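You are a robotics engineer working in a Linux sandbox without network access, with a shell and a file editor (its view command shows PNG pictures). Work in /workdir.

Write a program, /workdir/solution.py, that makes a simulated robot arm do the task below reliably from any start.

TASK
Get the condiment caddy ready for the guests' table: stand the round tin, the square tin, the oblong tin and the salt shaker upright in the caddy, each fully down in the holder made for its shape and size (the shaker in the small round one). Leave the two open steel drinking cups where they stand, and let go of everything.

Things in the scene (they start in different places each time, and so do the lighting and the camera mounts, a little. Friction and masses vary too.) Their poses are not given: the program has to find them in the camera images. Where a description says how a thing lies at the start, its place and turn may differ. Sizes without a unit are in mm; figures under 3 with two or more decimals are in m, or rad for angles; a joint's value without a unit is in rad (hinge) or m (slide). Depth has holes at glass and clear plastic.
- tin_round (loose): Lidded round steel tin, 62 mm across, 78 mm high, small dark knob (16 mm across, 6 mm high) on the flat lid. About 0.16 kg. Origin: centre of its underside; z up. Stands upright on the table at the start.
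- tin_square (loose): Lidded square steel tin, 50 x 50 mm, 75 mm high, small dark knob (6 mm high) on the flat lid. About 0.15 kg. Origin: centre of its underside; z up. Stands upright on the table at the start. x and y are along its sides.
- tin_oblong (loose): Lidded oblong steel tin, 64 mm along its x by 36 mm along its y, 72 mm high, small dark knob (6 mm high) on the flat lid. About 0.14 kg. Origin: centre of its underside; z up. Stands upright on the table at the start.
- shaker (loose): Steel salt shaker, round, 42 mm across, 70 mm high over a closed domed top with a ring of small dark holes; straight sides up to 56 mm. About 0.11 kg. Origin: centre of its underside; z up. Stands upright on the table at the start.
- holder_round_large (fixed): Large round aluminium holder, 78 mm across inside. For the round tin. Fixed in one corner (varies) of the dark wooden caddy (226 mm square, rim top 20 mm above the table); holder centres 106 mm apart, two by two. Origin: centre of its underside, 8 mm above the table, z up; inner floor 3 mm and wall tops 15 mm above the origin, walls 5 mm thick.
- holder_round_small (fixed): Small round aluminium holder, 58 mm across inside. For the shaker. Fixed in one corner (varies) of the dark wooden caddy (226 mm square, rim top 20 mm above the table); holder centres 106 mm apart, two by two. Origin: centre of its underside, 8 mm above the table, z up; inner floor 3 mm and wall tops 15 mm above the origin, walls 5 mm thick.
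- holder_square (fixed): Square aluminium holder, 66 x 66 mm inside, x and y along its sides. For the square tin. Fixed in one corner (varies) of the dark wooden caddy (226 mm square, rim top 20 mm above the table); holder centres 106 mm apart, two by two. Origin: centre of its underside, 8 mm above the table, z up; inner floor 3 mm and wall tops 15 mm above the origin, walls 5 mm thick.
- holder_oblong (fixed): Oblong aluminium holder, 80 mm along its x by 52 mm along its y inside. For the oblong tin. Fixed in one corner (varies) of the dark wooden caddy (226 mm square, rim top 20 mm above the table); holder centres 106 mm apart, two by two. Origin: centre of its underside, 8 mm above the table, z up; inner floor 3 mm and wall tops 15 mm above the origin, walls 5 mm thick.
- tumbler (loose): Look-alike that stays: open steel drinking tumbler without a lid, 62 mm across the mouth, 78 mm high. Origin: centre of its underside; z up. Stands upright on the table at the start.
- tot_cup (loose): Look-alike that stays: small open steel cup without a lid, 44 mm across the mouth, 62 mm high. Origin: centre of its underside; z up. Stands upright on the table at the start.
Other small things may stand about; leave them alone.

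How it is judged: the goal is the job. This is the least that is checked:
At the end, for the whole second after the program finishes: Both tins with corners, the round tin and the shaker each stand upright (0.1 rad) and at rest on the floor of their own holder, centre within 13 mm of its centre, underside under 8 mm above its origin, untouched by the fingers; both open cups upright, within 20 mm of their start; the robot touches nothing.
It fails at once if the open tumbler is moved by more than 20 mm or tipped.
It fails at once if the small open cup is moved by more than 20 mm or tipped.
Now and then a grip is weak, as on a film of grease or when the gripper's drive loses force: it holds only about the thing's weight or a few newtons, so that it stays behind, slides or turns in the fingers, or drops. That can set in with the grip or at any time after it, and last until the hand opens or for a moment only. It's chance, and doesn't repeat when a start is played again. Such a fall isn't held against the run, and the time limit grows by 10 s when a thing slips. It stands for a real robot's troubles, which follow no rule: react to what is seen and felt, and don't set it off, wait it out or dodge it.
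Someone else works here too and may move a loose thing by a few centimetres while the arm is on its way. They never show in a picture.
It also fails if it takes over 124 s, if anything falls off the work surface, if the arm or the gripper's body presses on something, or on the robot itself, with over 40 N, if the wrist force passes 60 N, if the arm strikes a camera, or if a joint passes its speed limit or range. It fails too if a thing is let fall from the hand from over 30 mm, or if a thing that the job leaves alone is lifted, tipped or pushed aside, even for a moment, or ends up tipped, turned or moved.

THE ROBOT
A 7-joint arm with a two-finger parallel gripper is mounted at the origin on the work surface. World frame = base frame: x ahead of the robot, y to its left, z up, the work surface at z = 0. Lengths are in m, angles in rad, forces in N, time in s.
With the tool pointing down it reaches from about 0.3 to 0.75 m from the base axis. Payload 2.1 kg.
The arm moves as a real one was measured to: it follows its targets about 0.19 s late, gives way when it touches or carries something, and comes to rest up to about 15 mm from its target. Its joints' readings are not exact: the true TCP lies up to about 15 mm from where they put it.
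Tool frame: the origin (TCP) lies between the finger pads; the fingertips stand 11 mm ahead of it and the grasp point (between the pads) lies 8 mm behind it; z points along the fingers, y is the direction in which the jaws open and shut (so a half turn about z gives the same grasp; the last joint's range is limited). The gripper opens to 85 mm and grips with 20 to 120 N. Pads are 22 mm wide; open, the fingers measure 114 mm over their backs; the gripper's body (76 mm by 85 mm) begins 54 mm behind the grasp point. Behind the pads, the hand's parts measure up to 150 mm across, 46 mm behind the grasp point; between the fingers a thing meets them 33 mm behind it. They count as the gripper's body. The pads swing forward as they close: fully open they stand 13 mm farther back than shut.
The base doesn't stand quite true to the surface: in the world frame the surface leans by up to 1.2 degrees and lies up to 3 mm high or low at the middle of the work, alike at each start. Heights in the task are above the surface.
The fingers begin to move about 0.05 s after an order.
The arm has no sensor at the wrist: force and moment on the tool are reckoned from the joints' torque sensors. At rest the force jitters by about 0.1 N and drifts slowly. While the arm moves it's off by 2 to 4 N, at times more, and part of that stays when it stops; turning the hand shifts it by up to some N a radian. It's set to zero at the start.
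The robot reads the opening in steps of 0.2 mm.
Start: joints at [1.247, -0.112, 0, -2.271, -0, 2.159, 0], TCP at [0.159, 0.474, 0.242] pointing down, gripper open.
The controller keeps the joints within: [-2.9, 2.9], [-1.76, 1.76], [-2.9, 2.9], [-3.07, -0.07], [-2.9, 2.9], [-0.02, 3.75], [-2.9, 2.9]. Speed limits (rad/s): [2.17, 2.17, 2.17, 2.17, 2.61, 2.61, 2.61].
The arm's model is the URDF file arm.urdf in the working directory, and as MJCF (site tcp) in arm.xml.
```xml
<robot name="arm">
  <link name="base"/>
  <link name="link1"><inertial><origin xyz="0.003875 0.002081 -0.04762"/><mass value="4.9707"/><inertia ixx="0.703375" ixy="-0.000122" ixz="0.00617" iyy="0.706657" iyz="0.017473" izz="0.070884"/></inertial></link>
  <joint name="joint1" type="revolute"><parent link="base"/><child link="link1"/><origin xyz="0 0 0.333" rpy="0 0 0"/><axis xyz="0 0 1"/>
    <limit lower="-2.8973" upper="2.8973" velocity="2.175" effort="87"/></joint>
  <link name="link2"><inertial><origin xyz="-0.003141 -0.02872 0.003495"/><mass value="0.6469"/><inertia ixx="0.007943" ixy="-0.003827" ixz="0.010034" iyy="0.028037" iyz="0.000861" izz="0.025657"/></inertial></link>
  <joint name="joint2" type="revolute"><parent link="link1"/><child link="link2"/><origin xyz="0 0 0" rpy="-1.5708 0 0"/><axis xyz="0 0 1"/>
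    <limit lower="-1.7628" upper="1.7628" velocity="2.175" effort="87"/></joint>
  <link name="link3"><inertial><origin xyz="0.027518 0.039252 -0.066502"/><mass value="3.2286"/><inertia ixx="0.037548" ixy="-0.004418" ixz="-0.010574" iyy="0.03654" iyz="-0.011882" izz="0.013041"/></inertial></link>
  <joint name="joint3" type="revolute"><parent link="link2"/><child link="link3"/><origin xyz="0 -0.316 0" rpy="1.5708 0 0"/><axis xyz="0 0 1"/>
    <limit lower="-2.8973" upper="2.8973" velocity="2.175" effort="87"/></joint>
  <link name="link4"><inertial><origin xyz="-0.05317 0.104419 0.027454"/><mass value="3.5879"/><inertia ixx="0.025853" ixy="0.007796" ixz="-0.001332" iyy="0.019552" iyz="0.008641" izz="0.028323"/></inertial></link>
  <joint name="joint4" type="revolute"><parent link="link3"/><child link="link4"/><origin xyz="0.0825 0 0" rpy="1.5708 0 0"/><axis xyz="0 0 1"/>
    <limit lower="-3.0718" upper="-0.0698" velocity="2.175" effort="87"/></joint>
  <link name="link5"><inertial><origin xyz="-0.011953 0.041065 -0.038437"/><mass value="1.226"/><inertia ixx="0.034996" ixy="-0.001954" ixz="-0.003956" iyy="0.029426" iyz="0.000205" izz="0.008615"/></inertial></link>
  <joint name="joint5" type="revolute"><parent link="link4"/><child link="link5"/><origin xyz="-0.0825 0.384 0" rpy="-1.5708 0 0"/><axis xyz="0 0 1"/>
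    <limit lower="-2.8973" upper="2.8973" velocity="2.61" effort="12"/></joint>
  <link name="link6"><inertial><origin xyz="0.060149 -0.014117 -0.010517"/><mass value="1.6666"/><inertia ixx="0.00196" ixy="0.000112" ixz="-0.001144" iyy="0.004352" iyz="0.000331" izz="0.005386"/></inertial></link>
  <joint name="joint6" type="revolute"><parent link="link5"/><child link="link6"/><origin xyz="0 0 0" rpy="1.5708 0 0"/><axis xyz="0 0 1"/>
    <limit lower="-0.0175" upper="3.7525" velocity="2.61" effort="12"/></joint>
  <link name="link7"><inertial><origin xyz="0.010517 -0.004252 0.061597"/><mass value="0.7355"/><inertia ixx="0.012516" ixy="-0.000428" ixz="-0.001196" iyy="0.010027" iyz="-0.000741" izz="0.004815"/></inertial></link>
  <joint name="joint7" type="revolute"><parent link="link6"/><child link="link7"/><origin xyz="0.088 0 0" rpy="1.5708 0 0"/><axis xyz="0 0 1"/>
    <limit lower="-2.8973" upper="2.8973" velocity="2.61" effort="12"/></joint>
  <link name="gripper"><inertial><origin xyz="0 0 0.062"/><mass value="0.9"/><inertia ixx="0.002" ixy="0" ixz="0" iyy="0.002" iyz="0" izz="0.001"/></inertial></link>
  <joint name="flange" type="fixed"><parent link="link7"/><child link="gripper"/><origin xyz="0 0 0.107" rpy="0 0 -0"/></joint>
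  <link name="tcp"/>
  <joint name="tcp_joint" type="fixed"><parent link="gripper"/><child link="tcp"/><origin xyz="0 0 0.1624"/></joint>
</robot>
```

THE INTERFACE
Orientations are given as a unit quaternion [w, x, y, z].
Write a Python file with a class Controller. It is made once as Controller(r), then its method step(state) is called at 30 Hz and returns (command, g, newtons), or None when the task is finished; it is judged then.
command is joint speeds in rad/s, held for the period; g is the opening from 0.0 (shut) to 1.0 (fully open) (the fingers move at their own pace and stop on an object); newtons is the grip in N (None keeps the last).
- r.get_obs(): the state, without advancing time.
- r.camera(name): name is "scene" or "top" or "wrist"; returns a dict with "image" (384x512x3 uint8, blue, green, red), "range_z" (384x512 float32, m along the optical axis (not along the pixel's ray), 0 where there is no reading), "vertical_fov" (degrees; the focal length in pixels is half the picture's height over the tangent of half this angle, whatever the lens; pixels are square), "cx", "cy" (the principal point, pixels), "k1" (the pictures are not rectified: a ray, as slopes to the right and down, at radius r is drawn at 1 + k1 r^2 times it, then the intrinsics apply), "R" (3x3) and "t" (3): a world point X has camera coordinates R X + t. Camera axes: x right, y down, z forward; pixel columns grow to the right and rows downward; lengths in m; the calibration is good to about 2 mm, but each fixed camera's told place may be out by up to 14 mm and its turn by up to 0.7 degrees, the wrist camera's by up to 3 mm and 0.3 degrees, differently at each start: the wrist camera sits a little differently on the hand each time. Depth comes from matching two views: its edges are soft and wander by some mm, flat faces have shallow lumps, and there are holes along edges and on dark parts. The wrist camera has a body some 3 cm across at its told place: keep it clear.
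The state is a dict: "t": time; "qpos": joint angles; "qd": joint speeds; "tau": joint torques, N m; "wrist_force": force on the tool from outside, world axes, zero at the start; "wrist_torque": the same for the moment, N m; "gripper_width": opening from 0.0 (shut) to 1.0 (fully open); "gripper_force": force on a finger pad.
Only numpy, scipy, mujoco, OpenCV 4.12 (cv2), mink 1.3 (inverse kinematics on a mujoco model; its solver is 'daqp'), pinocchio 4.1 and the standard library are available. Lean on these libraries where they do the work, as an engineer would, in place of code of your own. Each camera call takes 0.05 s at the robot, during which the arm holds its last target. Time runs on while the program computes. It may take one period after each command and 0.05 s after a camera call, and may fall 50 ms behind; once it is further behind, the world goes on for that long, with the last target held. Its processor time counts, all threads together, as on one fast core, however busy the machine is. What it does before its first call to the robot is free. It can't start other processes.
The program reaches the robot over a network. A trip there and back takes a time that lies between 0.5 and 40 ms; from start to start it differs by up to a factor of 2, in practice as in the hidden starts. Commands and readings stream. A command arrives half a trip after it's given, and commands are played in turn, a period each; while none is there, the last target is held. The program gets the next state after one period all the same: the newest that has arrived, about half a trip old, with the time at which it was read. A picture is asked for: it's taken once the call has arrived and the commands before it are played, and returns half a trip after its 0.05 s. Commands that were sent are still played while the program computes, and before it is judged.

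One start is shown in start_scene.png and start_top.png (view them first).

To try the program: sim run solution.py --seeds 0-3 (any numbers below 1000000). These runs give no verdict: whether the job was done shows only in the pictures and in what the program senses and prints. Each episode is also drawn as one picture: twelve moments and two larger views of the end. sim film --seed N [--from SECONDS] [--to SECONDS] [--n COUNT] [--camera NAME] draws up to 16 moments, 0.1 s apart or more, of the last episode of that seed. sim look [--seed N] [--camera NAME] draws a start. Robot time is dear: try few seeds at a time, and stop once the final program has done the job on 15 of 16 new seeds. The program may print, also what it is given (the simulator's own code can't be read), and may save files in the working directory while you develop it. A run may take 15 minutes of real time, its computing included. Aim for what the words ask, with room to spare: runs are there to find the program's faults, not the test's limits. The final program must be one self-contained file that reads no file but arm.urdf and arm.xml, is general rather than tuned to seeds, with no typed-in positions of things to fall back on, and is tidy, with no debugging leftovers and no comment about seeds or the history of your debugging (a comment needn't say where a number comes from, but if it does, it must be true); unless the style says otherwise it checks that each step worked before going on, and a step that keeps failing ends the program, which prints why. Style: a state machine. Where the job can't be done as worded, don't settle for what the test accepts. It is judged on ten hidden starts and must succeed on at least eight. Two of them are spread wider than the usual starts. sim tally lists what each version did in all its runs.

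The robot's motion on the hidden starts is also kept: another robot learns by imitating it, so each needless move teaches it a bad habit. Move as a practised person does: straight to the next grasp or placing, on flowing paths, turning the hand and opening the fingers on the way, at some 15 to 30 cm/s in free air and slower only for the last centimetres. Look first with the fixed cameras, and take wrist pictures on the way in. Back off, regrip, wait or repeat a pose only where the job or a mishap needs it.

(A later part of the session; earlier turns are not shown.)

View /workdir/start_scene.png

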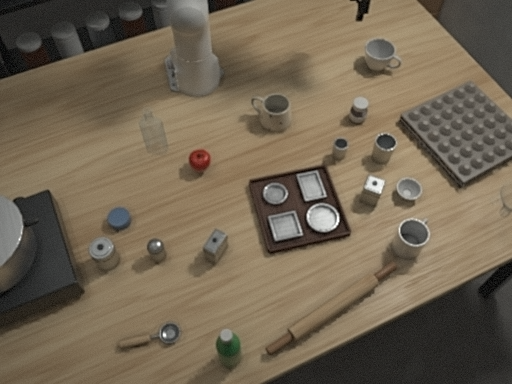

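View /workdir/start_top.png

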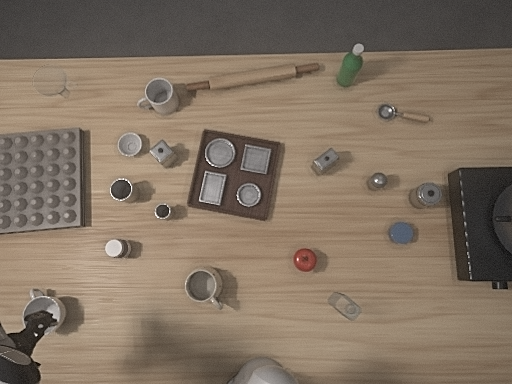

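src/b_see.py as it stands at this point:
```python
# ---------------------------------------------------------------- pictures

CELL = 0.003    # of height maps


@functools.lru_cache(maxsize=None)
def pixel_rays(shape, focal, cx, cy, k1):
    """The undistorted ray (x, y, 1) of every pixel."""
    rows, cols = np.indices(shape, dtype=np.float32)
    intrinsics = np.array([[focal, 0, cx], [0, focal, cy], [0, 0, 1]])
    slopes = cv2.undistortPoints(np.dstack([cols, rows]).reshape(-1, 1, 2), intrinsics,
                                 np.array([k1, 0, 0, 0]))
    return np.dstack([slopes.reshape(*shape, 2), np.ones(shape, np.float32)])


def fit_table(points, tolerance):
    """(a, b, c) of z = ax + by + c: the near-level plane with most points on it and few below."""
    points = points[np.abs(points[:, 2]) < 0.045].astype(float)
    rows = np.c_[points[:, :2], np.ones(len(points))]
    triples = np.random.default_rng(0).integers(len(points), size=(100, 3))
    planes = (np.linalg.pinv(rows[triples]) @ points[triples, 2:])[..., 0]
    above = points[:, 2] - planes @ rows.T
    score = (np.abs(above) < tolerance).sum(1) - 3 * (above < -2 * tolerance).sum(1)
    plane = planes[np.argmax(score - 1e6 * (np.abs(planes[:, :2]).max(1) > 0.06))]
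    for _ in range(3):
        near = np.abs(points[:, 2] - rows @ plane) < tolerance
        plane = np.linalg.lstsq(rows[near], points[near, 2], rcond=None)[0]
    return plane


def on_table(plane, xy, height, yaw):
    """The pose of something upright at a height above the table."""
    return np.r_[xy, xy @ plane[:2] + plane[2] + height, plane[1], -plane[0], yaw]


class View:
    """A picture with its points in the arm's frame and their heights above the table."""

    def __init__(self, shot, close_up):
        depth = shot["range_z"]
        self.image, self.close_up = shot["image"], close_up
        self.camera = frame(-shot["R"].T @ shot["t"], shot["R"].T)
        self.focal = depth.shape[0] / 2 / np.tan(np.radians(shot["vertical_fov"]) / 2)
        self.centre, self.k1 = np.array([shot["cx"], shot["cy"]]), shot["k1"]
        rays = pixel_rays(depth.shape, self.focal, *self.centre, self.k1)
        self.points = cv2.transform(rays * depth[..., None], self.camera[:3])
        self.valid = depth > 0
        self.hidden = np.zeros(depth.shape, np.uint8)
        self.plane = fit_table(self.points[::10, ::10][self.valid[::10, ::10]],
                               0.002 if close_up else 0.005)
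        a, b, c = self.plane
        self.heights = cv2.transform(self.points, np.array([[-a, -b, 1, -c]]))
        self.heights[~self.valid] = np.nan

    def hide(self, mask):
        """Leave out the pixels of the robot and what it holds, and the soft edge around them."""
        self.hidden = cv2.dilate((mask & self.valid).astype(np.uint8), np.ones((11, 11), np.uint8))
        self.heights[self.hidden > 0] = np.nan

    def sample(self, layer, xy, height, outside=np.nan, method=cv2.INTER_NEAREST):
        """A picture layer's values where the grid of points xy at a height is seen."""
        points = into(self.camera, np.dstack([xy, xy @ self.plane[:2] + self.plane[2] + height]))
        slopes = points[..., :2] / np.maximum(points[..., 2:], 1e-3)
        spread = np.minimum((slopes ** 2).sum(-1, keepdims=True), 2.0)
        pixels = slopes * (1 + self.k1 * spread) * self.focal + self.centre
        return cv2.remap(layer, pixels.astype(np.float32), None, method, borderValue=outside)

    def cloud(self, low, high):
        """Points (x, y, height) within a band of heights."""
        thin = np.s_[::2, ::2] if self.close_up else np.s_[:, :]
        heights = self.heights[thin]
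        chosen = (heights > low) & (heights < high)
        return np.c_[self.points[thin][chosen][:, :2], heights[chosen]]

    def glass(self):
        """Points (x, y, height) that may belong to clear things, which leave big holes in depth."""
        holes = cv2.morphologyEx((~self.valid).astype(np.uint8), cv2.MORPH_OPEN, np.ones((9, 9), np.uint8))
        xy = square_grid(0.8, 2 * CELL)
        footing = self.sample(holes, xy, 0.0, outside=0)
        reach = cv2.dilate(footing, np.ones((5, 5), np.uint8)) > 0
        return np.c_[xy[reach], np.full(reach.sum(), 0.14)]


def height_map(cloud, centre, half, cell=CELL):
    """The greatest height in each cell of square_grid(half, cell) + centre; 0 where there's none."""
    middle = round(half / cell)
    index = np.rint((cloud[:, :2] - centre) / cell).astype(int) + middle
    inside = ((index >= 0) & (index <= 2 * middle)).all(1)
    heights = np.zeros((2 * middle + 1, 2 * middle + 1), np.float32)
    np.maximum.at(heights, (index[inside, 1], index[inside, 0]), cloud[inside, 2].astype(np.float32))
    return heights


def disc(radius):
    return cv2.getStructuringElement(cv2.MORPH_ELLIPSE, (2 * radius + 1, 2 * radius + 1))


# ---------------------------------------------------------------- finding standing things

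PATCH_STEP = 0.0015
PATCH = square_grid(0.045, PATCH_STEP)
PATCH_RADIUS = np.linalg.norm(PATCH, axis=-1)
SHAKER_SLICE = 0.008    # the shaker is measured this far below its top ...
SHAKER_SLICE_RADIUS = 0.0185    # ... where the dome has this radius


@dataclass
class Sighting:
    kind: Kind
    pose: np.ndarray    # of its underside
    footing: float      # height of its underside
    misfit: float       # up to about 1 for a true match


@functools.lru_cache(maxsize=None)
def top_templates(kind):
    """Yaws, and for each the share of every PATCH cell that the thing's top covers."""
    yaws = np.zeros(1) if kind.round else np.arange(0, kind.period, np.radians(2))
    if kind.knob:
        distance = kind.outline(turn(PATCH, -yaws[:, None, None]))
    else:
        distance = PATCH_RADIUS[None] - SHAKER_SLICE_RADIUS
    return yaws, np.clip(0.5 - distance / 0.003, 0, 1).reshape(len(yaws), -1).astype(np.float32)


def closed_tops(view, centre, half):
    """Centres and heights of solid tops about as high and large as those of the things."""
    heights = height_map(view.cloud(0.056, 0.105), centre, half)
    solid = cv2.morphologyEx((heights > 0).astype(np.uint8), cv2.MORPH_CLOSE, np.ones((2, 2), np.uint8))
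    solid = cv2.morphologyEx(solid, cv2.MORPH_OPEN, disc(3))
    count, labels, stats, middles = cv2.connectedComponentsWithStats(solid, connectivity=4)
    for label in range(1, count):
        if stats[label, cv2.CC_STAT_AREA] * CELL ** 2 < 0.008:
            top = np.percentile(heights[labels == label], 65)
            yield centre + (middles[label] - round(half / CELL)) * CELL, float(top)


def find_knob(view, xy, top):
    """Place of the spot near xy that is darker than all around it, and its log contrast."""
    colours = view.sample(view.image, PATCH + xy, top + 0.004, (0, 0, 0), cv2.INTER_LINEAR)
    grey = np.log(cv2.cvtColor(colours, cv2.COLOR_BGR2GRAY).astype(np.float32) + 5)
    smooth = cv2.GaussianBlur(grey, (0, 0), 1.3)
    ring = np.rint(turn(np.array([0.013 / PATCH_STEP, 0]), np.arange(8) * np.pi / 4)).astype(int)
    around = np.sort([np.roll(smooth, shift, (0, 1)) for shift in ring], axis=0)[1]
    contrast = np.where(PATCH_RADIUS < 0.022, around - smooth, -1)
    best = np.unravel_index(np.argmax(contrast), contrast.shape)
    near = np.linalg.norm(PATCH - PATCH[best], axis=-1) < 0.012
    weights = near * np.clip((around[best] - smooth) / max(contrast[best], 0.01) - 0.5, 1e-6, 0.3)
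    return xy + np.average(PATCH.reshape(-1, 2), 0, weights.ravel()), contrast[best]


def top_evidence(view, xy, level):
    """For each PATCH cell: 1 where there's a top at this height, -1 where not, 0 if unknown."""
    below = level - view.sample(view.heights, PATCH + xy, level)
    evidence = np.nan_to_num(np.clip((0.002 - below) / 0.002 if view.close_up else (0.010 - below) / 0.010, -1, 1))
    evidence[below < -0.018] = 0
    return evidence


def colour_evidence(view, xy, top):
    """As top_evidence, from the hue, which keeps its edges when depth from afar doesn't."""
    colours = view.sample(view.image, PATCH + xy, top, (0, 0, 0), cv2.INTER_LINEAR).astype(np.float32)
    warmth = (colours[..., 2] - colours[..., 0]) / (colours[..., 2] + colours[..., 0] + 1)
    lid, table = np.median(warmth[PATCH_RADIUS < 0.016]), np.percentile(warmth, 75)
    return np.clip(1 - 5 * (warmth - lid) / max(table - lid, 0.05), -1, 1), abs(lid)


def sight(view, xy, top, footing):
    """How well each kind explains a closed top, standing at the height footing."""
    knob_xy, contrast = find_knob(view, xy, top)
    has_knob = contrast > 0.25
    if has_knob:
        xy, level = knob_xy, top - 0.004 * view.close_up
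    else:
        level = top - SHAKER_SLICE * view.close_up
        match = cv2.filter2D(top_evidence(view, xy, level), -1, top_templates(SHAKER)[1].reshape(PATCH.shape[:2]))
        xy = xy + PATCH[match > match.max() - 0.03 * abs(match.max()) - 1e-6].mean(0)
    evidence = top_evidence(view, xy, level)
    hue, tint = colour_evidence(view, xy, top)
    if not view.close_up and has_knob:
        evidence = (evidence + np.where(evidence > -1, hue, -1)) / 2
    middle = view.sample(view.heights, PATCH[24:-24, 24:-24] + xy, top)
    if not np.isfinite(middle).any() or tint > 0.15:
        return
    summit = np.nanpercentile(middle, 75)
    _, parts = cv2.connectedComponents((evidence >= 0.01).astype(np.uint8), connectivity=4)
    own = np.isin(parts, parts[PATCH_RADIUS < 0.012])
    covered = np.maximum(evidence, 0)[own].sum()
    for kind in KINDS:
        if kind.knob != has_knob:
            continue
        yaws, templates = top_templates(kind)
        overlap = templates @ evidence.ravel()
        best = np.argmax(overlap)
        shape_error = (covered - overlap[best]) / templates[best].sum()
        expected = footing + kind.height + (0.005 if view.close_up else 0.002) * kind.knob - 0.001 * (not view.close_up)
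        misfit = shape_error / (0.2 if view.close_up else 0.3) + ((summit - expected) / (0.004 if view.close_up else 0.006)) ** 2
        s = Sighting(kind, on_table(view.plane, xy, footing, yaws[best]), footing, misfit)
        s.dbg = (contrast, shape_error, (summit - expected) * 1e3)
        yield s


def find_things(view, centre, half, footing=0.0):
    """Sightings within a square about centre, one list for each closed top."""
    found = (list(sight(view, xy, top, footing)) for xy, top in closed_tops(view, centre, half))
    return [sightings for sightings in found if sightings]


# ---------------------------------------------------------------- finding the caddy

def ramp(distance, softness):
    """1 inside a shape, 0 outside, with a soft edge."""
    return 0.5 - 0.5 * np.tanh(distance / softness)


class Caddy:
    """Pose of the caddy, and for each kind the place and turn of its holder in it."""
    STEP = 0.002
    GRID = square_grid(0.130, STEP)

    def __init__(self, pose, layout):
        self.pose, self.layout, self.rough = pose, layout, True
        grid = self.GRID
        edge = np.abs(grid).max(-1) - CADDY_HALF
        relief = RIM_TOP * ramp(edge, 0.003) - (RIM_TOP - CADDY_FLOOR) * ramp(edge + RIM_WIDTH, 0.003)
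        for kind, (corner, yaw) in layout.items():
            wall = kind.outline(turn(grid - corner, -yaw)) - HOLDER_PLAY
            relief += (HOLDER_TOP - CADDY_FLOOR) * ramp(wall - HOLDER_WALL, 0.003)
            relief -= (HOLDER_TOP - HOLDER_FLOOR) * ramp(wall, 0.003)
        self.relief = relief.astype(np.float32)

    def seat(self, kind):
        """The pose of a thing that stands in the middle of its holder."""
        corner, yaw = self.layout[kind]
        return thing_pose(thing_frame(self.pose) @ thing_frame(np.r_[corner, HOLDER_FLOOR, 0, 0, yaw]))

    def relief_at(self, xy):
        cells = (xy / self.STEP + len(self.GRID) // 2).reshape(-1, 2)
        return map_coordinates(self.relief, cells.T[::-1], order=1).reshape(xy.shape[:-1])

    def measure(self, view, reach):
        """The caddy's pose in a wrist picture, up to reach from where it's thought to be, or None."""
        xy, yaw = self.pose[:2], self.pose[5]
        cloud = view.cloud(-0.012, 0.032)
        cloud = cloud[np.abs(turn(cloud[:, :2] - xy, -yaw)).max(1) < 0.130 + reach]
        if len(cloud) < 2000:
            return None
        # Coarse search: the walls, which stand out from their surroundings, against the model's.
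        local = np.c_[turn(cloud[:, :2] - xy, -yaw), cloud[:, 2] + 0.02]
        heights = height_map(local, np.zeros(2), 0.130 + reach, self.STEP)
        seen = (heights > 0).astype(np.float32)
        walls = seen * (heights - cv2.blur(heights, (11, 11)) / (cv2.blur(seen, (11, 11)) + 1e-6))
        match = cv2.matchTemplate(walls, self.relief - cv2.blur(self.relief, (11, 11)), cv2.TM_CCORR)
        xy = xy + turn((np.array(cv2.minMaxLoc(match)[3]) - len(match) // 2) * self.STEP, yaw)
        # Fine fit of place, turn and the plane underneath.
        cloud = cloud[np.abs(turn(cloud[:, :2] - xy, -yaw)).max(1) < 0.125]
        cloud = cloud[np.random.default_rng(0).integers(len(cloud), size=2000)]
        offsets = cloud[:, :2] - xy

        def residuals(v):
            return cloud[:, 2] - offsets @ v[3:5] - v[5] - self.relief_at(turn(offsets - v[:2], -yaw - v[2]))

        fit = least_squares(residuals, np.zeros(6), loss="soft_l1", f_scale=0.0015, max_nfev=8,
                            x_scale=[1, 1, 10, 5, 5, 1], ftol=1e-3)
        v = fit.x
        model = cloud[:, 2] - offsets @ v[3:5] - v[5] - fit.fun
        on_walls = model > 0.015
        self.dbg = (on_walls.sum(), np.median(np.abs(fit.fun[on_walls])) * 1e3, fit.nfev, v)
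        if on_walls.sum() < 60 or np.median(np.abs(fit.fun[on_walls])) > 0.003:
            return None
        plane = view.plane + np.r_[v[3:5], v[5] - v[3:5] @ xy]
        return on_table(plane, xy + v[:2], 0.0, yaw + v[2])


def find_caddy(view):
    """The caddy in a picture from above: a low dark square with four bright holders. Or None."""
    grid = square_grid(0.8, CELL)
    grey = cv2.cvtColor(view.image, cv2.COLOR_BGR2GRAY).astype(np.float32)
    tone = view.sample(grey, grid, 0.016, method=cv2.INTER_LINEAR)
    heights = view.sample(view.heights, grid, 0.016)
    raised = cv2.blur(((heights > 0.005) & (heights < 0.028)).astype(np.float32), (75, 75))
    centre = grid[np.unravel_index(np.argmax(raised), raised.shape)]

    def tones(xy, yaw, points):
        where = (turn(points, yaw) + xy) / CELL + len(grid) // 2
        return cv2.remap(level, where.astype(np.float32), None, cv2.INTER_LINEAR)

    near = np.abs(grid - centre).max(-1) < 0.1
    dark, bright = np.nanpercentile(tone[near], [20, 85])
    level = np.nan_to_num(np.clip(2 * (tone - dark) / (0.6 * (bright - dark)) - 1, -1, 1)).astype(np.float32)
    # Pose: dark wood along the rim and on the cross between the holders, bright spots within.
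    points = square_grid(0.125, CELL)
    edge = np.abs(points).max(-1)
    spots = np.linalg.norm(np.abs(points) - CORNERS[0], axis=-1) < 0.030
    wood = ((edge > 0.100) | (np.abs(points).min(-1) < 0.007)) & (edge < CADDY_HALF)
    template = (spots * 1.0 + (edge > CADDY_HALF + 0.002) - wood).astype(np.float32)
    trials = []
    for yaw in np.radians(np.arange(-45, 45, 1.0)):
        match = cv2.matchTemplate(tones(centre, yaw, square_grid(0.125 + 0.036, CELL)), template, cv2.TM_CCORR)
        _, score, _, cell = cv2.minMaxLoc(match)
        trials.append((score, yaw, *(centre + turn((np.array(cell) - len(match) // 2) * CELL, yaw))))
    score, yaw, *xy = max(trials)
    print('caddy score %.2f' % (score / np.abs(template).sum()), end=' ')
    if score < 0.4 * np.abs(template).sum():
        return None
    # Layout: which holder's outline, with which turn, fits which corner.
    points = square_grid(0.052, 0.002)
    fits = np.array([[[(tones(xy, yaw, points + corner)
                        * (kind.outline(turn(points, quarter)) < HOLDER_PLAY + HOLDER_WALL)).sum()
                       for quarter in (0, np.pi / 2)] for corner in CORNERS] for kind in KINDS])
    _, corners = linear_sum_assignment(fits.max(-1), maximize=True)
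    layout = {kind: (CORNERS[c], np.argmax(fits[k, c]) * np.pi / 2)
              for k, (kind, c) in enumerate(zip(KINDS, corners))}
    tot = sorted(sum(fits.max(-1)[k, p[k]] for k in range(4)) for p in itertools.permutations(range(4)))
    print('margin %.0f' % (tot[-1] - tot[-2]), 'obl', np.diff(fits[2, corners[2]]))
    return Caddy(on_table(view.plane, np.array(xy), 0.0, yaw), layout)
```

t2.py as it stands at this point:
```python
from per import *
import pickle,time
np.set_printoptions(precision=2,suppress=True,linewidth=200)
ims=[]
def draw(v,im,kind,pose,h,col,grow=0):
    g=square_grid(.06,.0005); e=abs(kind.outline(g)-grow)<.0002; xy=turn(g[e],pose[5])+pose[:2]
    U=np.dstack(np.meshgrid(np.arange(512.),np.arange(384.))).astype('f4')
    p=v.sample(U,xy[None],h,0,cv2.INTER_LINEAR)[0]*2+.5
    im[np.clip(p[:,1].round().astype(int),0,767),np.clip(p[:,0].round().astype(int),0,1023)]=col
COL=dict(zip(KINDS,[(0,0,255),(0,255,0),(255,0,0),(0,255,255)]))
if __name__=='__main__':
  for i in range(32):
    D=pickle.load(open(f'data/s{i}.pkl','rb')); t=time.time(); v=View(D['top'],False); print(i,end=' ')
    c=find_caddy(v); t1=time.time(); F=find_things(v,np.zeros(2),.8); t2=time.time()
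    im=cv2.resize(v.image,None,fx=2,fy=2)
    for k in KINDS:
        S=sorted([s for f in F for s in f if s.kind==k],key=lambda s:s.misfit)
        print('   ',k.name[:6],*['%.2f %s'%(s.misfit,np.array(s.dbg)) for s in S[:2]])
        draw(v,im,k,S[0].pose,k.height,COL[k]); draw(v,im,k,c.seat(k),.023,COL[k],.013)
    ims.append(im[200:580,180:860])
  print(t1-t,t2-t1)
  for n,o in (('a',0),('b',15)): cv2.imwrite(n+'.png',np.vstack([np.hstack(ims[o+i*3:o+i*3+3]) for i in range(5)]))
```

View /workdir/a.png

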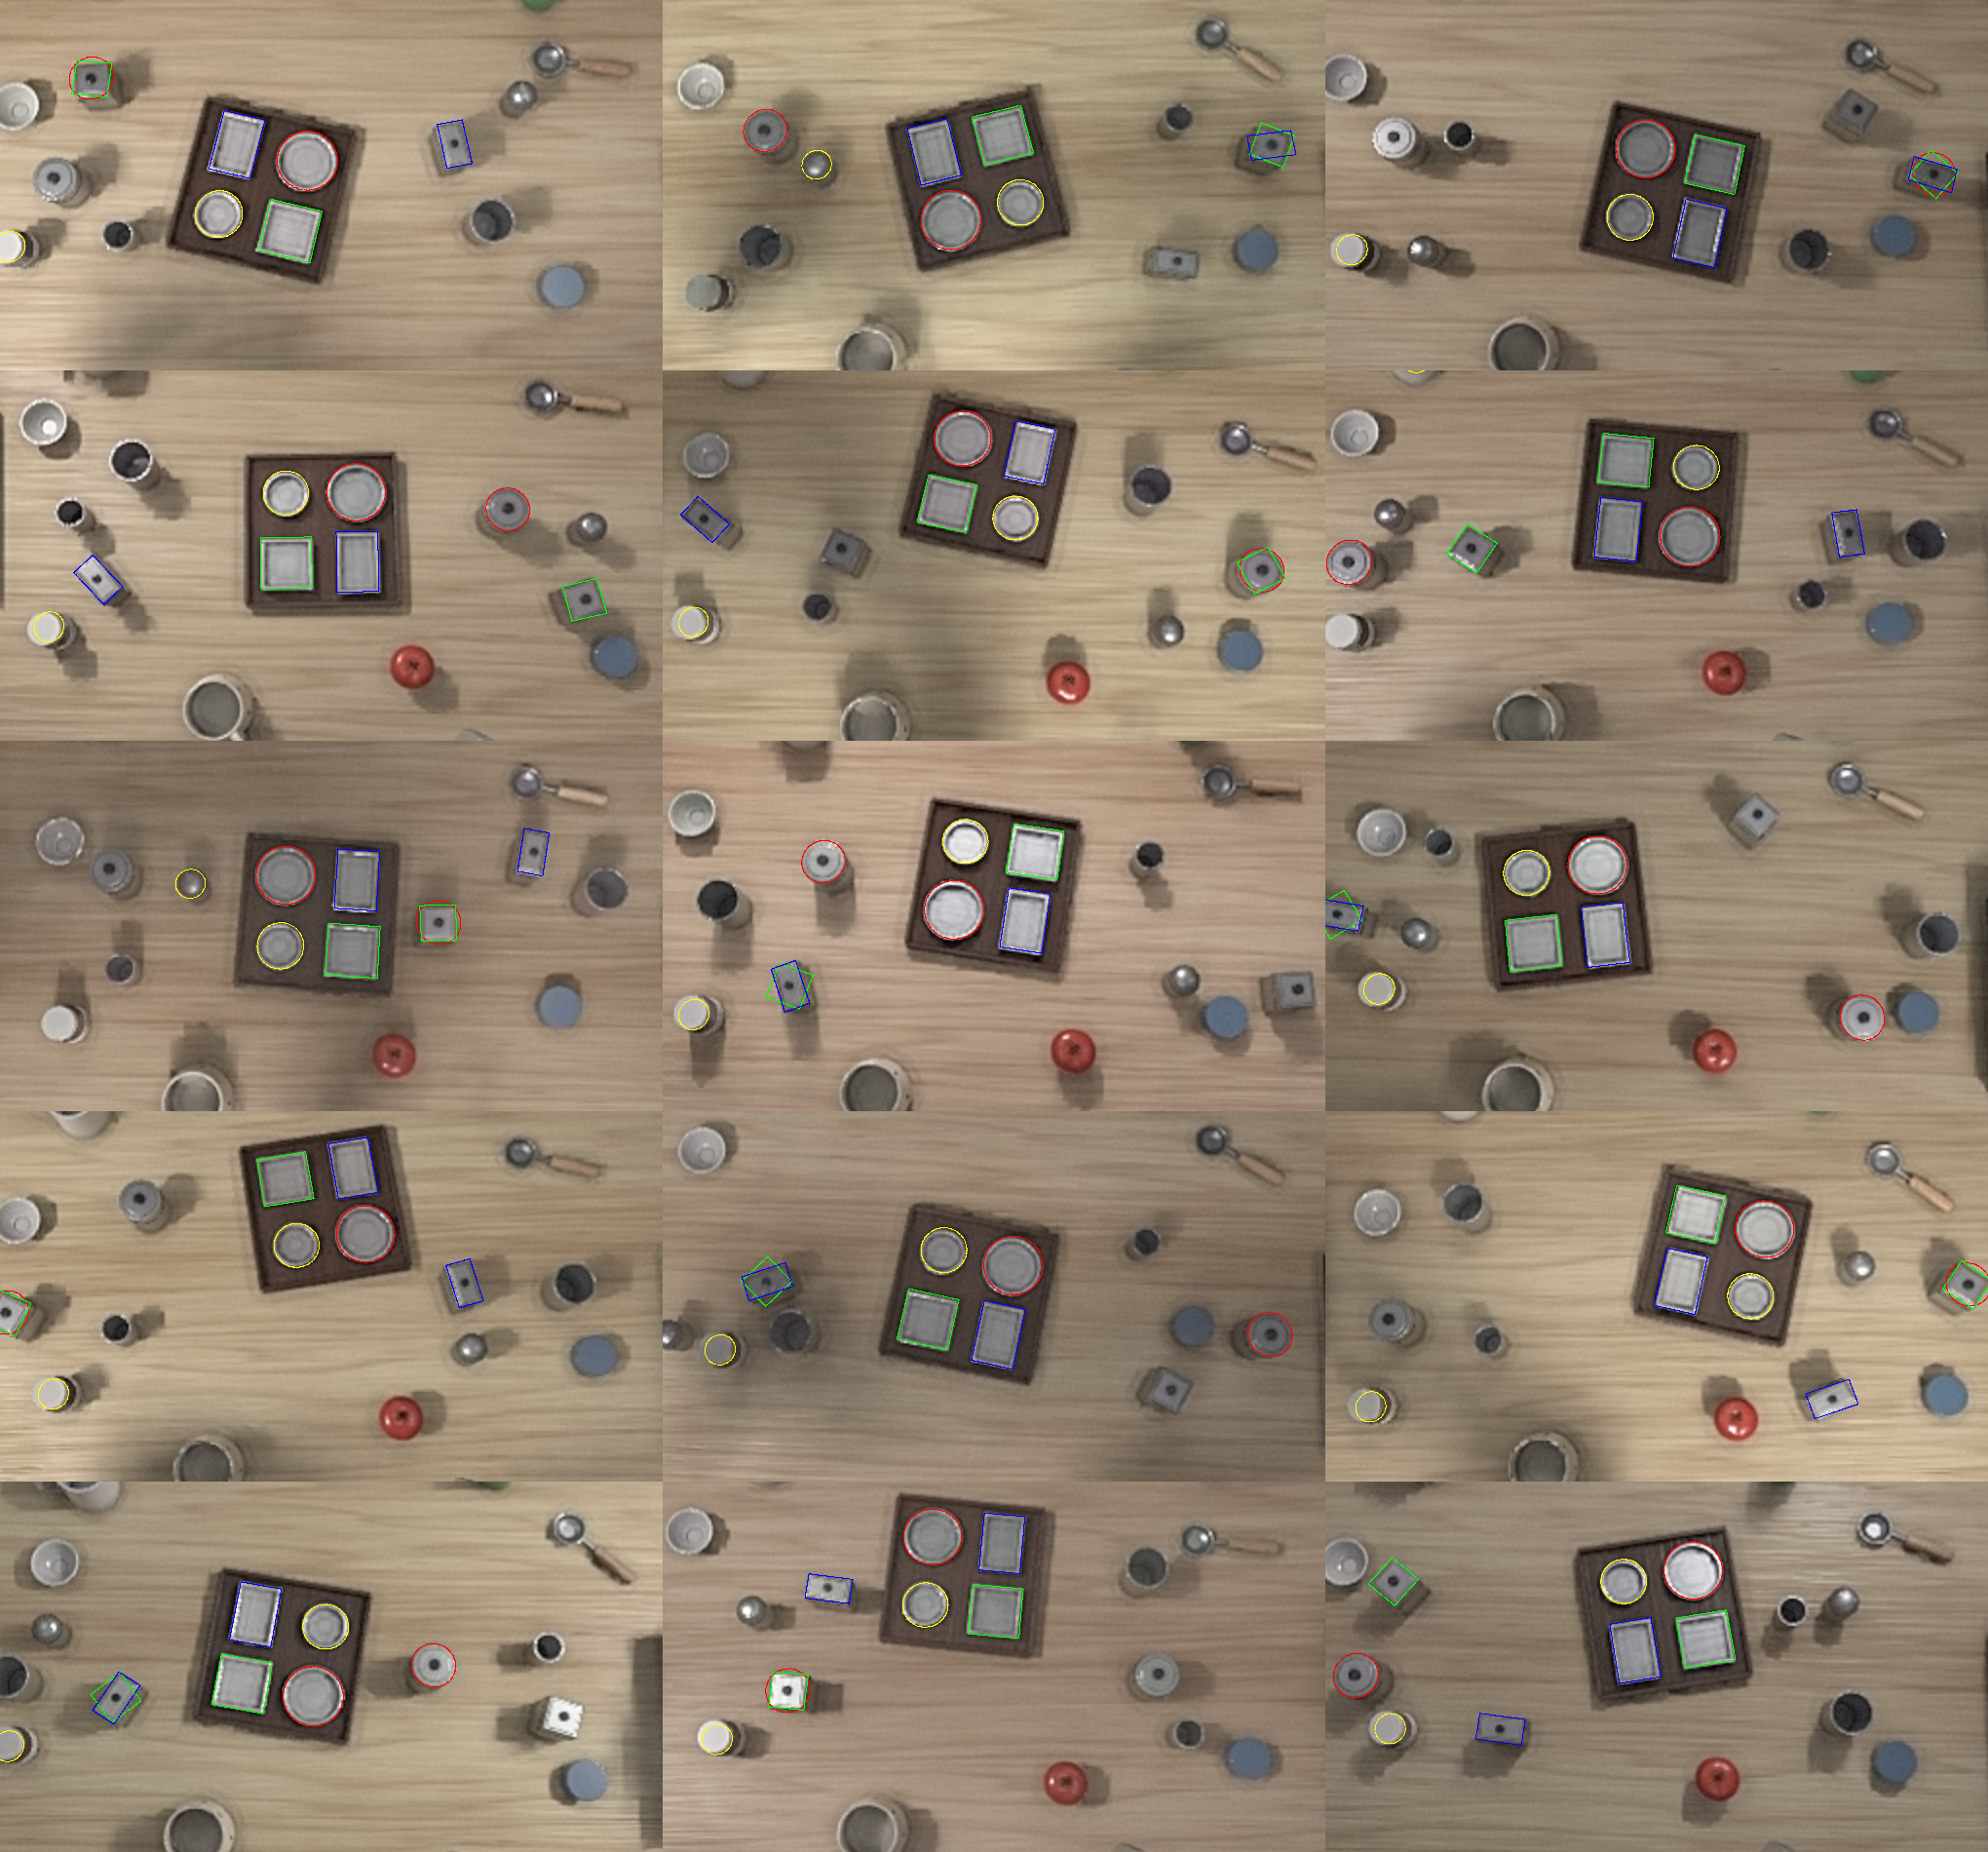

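```bash
cd /workdir; python - <<'E'
s=open('src/b_see.py').read()
a=s.index('def find_knob'); b=s.index('# ---------------------------------------------------------------- finding the caddy')
new='''def top_evidence(view, xy, level):
    """For each PATCH cell: up to 1 where something reaches this level, -1 where not, 0 if unknown."""
    above = view.sample(view.heights, PATCH + xy, level) - level
    evidence = np.nan_to_num(np.clip(above / (0.002 if view.close_up else 0.008), -1, 1))
    evidence[above > 0.03] = 0
    return evidence


def patch_colours(view, xy, level):
    return view.sample(view.image, PATCH + xy, level, (0, 0, 0), cv2.INTER_LINEAR).astype(np.float32) + 3


def find_knob(view, xy, top):
    """The spot on the top at xy that is darker than all around it, and its log contrast."""
    grey = cv2.GaussianBlur(np.log(patch_colours(view, xy, top + 0.004).sum(-1)), (0, 0), 1.3)
    ring = np.rint(turn(np.array([0.012 / PATCH_STEP, 0]), np.arange(8) * np.pi / 4)).astype(int)
    around = np.min([np.roll(grey, shift, (0, 1)) for shift in ring], axis=0)
    solid = cv2.blur(top_evidence(view, xy, top - 0.014), (9, 9)) > 0.6
    contrast = np.where(solid & (PATCH_RADIUS < (0.022 if view.close_up else 0.012)), around - grey, 0)
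    best = np.unravel_index(np.argmax(contrast), contrast.shape)
    if contrast[best] <= 0:
        return xy, 0.0
    near = np.linalg.norm(PATCH - PATCH[best], axis=-1) < 0.011
    weights = near * np.clip((around[best] - grey) / contrast[best] - 0.3, 0, 0.4)
    return xy + np.average(PATCH.reshape(-1, 2), 0, weights.ravel()), contrast[best]


def warmth(colours):
    """How much redder than blue: about 0 on steel, more on wood."""
    return (colours[..., 2] - colours[..., 0]) / (colours[..., 2] + colours[..., 0])


def match_outline(kind, evidence):
    """The yaw at which the thing's top fits the evidence best, and the area left unexplained."""
    _, parts = cv2.connectedComponents((evidence > 0).astype(np.uint8), connectivity=4)
    own = np.isin(parts, parts[PATCH_RADIUS < 0.012]) & (evidence > 0)
    yaws, templates = top_templates(kind)
    overlap = templates @ evidence.ravel()
    return yaws[np.argmax(overlap)], (evidence[own].sum() - overlap.max()) * PATCH_STEP ** 2


def sight(view, xy, top, footing):
    """A Sighting for each kind that a closed top might be, if it stands at the height footing."""
    near = view.close_up
    if abs(np.median(warmth(patch_colours(view, xy, top))[PATCH_RADIUS < 0.014])) > 0.15:
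        return []
    area_scale, height_scale = (250e-6, 0.003) if near else (300e-6, 0.004)
    knob_xy, contrast = find_knob(view, xy, top)
    lid = top_evidence(view, knob_xy, top - (0.006 if near else 0.014))
    if not near:
        # From afar the colours keep their edges better than the depth does.
        hue = warmth(patch_colours(view, knob_xy, top))
        steel, wood = np.median(hue[PATCH_RADIUS < 0.016]), np.percentile(hue, 75)
        lid = 0.3 * lid + np.clip(1 - 4 * (hue - steel) / max(wood - steel, 0.05), -1, 1) * 0.7
    level = top - (SHAKER_SLICE if near else 0.014)
    match = cv2.filter2D(top_evidence(view, xy, level), -1, top_templates(SHAKER)[1].reshape(lid.shape))
    dome_xy = xy + PATCH[match >= match.max() - 0.03 * abs(match.max())].mean(0)
    dome = top_evidence(view, dome_xy, level)

    sightings = []
    for kind in KINDS:
        centre = knob_xy if kind.knob else dome_xy
        yaw, unexplained = match_outline(kind, lid if kind.knob else dome)
        middle = view.sample(view.heights, PATCH + centre, top)[PATCH_RADIUS < 0.013]
        if np.isfinite(middle).sum() < 20:
            continue
        height_error = np.nanmedian(middle) - (footing + kind.height + 0.0025 * kind.knob)
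        knob_error = max(0.4 - contrast, 0) if kind.knob else max(contrast - 0.2, 0)
        misfit = unexplained / area_scale + (height_error / height_scale) ** 2 + (knob_error / 0.1) ** 2
        sightings.append(Sighting(kind, on_table(view.plane, centre, footing, yaw), misfit))
        sightings[-1].dbg = (contrast, unexplained * 1e6, height_error * 1e3)
    return sightings


def find_things(view, centre, half, footing=0.0):
    """Sightings within a square about centre, one list for each closed top."""
    found = (sight(view, xy, top, footing) for xy, top in closed_tops(view, centre, half))
    return [sightings for sightings in found if sightings]


def assign(found, kinds, limit):
    """The best sighting of each kind, each on a top of its own."""
    misfits = np.full((len(kinds), len(found) + len(kinds)), float(limit))
    options = {(kinds.index(s.kind), top): s for top, sightings in enumerate(found)
               for s in sightings if s.kind in kinds and s.misfit < limit}
    for cell, sighting in options.items():
        misfits[cell] = sighting.misfit
    return {kinds[cell[0]]: options[cell] for cell in zip(*linear_sum_assignment(misfits)) if cell in options}


'''
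s=s[:a]+new+s[b:]
s=s.replace("    footing: float      # height of its underside\n","")
open('src/b_see.py','w').write(s)
s=open('t2.py').read()
a=s.index('    for k in KINDS:'); b=s.index('    ims.append')
s=s[:a]+'''    A=assign(F,KINDS,15); tot=sum(s.misfit for s in A.values()); out=''
    for k in KINDS:
        if k not in A: out+=' MISSING'; continue
        s=A[k]; B=assign([[x for x in f if x is not s] for f in F],KINDS,15); mg=sum(x.misfit for x in B.values())+15*(4-len(B))-tot
        out+=' | %.1f m%.1f %.2f %4.0f %4.1f'%(s.misfit,mg,*s.dbg)
        draw(v,im,k,s.pose,k.height,COL[k]); draw(v,im,k,c.seat(k),.023,COL[k],.013)
    print(out)
'''+s[b:].replace('180:860','150:900')
s=s.replace('ims[o+i*3:o+i*3+3]) for i in range(5)','ims[o+i*3:o+i*3+3]) for i in range(5)')
open('t2.py','w').write(s)
E
sed -i "s/^    print('margin.*//; s/^    tot = sorted.*//" src/b_see.py
cat src/a_head.py src/b_see.py > per.py; python t2.py
```

View /workdir/b.png

```text
0 caddy score 0.82  | 1.3 m2.4 0.80  389  0.7 | 1.4 m2.4 0.94  412 -0.6 | 2.2 m4.3 0.79  378 -3.8 | 2.1 m1.6 0.00  227 -4.6
1 caddy score 0.88  | 1.1 m3.6 0.60  337 -0.5 | 2.5 m2.3 0.65  400 -4.2 | 1.7 m2.3 0.58  447 -1.7 | 0.6 m1.7 0.08  104 -1.9
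2 caddy score 0.85  | 0.8 m2.5 0.93  243  0.6 | 1.6 m1.4 0.94  487  0.6 | 2.1 m1.4 0.83  372  3.7 | 0.8 m1.3 0.00   83 -3.0
3 caddy score 0.73  | 1.5 m2.2 0.81  394  1.9 | 1.5 m2.2 0.80  434  1.2 | 1.1 m3.7 0.97  339  0.0 | 1.8 m0.2 0.07   56 -5.0
4 caddy score 0.81  | 1.6 m1.8 0.73  335 -2.7 | 1.8 m1.8 0.78  480 -1.8 | 1.4 m3.0 0.85  376 -1.5 | 0.9 m3.8 0.00   87 -3.2
5 caddy score 0.88  | 1.4 m2.1 0.82  386 -1.1 | 1.3 m2.1 0.92  359 -1.5 | 1.3 m2.7 0.82  383 -1.0 | 1.3 m0.6 0.22  241 -2.6
6 caddy score 0.85  | 1.3 m2.9 0.73  267  2.5 | 0.7 m2.9 0.79  199  0.5 | 1.5 m4.8 0.75  373 -1.9 | 0.8 m2.6 0.12   81 -2.9
7 caddy score 0.76  | 1.0 m2.0 0.80  297 -0.0 | 1.5 m2.0 0.89  432  0.8 | 1.3 m3.7 0.75  381 -0.6 | 0.6 m1.6 0.00   49 -2.7
8 caddy score 0.74  | 0.8 m3.5 1.03  189  1.6 | 1.4 m3.5 1.12  419 -0.3 | 1.0 m3.7 1.10  293 -0.8 | 1.5 m1.2 0.01  127 -4.2
9 caddy score 0.87  | 2.0 m2.9 1.08  522  2.1 | 1.1 m2.9 1.08  318 -0.7 | 1.1 m3.2 0.95  326 -0.8 | 1.1 m2.7 0.00  136 -3.2
10 caddy score 0.86  | 1.4 m2.1 0.58  408  0.6 | 1.6 m2.1 0.60  473  0.5 | 1.9 m4.4 0.52  376 -3.3 | 2.2 m0.0 0.00  379  3.9
11 caddy score 0.79  | 1.5 m2.5 0.85  422  1.4 | 1.1 m2.5 0.99  328 -0.5 | 1.7 m4.2 0.94  320 -3.1 | 1.5 m0.0 0.00  223 -3.5
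12 caddy score 0.78  | 0.9 m2.0 0.98  274  0.1 | 1.0 m2.0 1.19  271  1.2 | 1.3 m4.8 1.17  326 -1.9 | 2.0 m0.9 0.08   80 -5.2
13 caddy score 0.79  | 1.3 m3.3 0.73  348  1.3 | 1.1 m2.8 1.07  269 -1.9 | 1.0 m2.8 0.64  307  0.3 | 1.1 m1.8 0.13   72 -3.8
14 caddy score 0.66  | 0.9 m4.1 0.72  250  0.9 | 1.9 m1.9 0.87  370 -3.4 | 1.2 m1.9 0.95  371  0.2 | 1.8 m1.4 0.00   70 -5.0
15 caddy score 0.74  | 0.6 m3.0 0.71  171  0.6 | 1.0 m3.0 0.81  305 -0.4 | 1.2 m4.0 0.84  345 -0.7 | 0.7 m4.1 0.00   63 -2.9
16 caddy score 0.80  | 1.8 m1.2 0.96  485 -1.5 | 1.5 m1.2 1.14  435  0.5 | 1.1 m3.8 1.00  301 -0.9 | 1.0 m1.1 0.14   80 -3.4
17 caddy score 0.82  | 2.0 m3.0 0.48  532  1.7 | 1.6 m3.0 0.57  448 -1.1 | 1.1 m3.2 0.54  327 -0.5 | 1.0 m1.6 0.00  145 -2.8
18 caddy score 0.85  | 1.4 m1.1 0.82  430 -0.5 | 1.2 m1.1 0.99  327  1.5 | 2.3 m5.0 0.81  464 -3.4 | 0.5 m3.1 0.00  158  0.2
19 caddy score 0.80  | 2.0 m5.1 0.89  191  4.7 | 1.4 m2.6 0.58  330 -2.2 | 1.2 m2.6 0.66  348 -0.9 | 0.7 m3.4 0.17  149 -1.7
20 caddy score 0.75  | 1.1 m1.9 0.50  315  0.6 | 1.3 m1.9 0.92  317  1.9 | 1.3 m4.5 0.48  346 -1.6 | 0.4 m1.5 0.16  106 -1.1
21 caddy score 0.73  | 1.3 m2.8 0.59  345  1.5 | 1.0 m2.8 0.79  302 -0.4 | 2.0 m4.5 0.71  425 -2.9 | 0.3 m1.8 0.00   85 -1.0
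22 caddy score 0.78  | 1.2 m2.5 0.90  346  1.2 | 1.0 m2.5 0.80  300  0.2 | 1.4 m2.6 0.83  295  2.5 | 0.9 m1.1 0.00  103 -3.0
23 caddy score 0.72  | 1.0 m2.1 0.77  274 -1.2 | 1.2 m2.1 1.01  339 -0.8 | 1.5 m3.2 0.82  403 -1.6 | 0.7 m1.8 0.21   72 -2.8
24 caddy score 0.80  | 1.0 m2.7 0.96  242 -1.6 | 1.4 m2.5 0.92  365 -1.8 | 0.9 m2.5 0.95  240  1.2 | 0.6 m1.8 0.00  153 -1.3
25 caddy score 0.71  | 0.5 m3.2 0.66  134  0.7 | 0.9 m3.2 0.79  264 -0.2 | 1.2 m4.2 0.64  269 -2.1 | 0.6 m0.6 0.20   76 -2.4
26 caddy score 0.88  | 1.4 m3.0 0.57  407  1.0 | 1.3 m3.0 0.70  344 -1.3 | 1.9 m4.7 0.64  298 -3.8 | 0.8 m0.2 0.00  151  2.3
27 caddy score 0.80  | 1.1 m2.4 0.94  314 -1.0 | 1.3 m2.4 0.79  358 -1.4 | 1.7 m3.7 0.93  363 -2.9 | 1.4 m0.9 0.00  410  0.9
28 caddy score 0.76  | 1.4 m2.4 0.99  360  1.8 | 1.4 m2.4 0.92  377  1.7 | 1.3 m3.9 1.08  400  0.3 | 0.6 m1.9 0.13  149 -1.2
29 caddy score 0.74  | 0.9 m2.7 0.70  257 -0.2 | 0.9 m2.7 1.01  249 -1.0 | 0.8 m3.6 0.98  226 -0.5 | 0.5 m1.2 0.19  101 -1.7
30 caddy score 0.76  | 0.9 m2.6 1.05  230  1.4 | 1.1 m2.6 1.20  259  1.9 | 1.6 m3.5 0.89  346  2.7 | 1.3 m1.7 0.02   88 -4.1
31 caddy score 0.84  | 1.3 m3.0 0.96  281  2.3 | 1.2 m3.0 0.96  360  0.2 | 0.9 m3.2 0.98  273  0.6 | 0.3 m2.0 0.00   65 -1.0
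0.2489030361175537 0.06279921531677246
```

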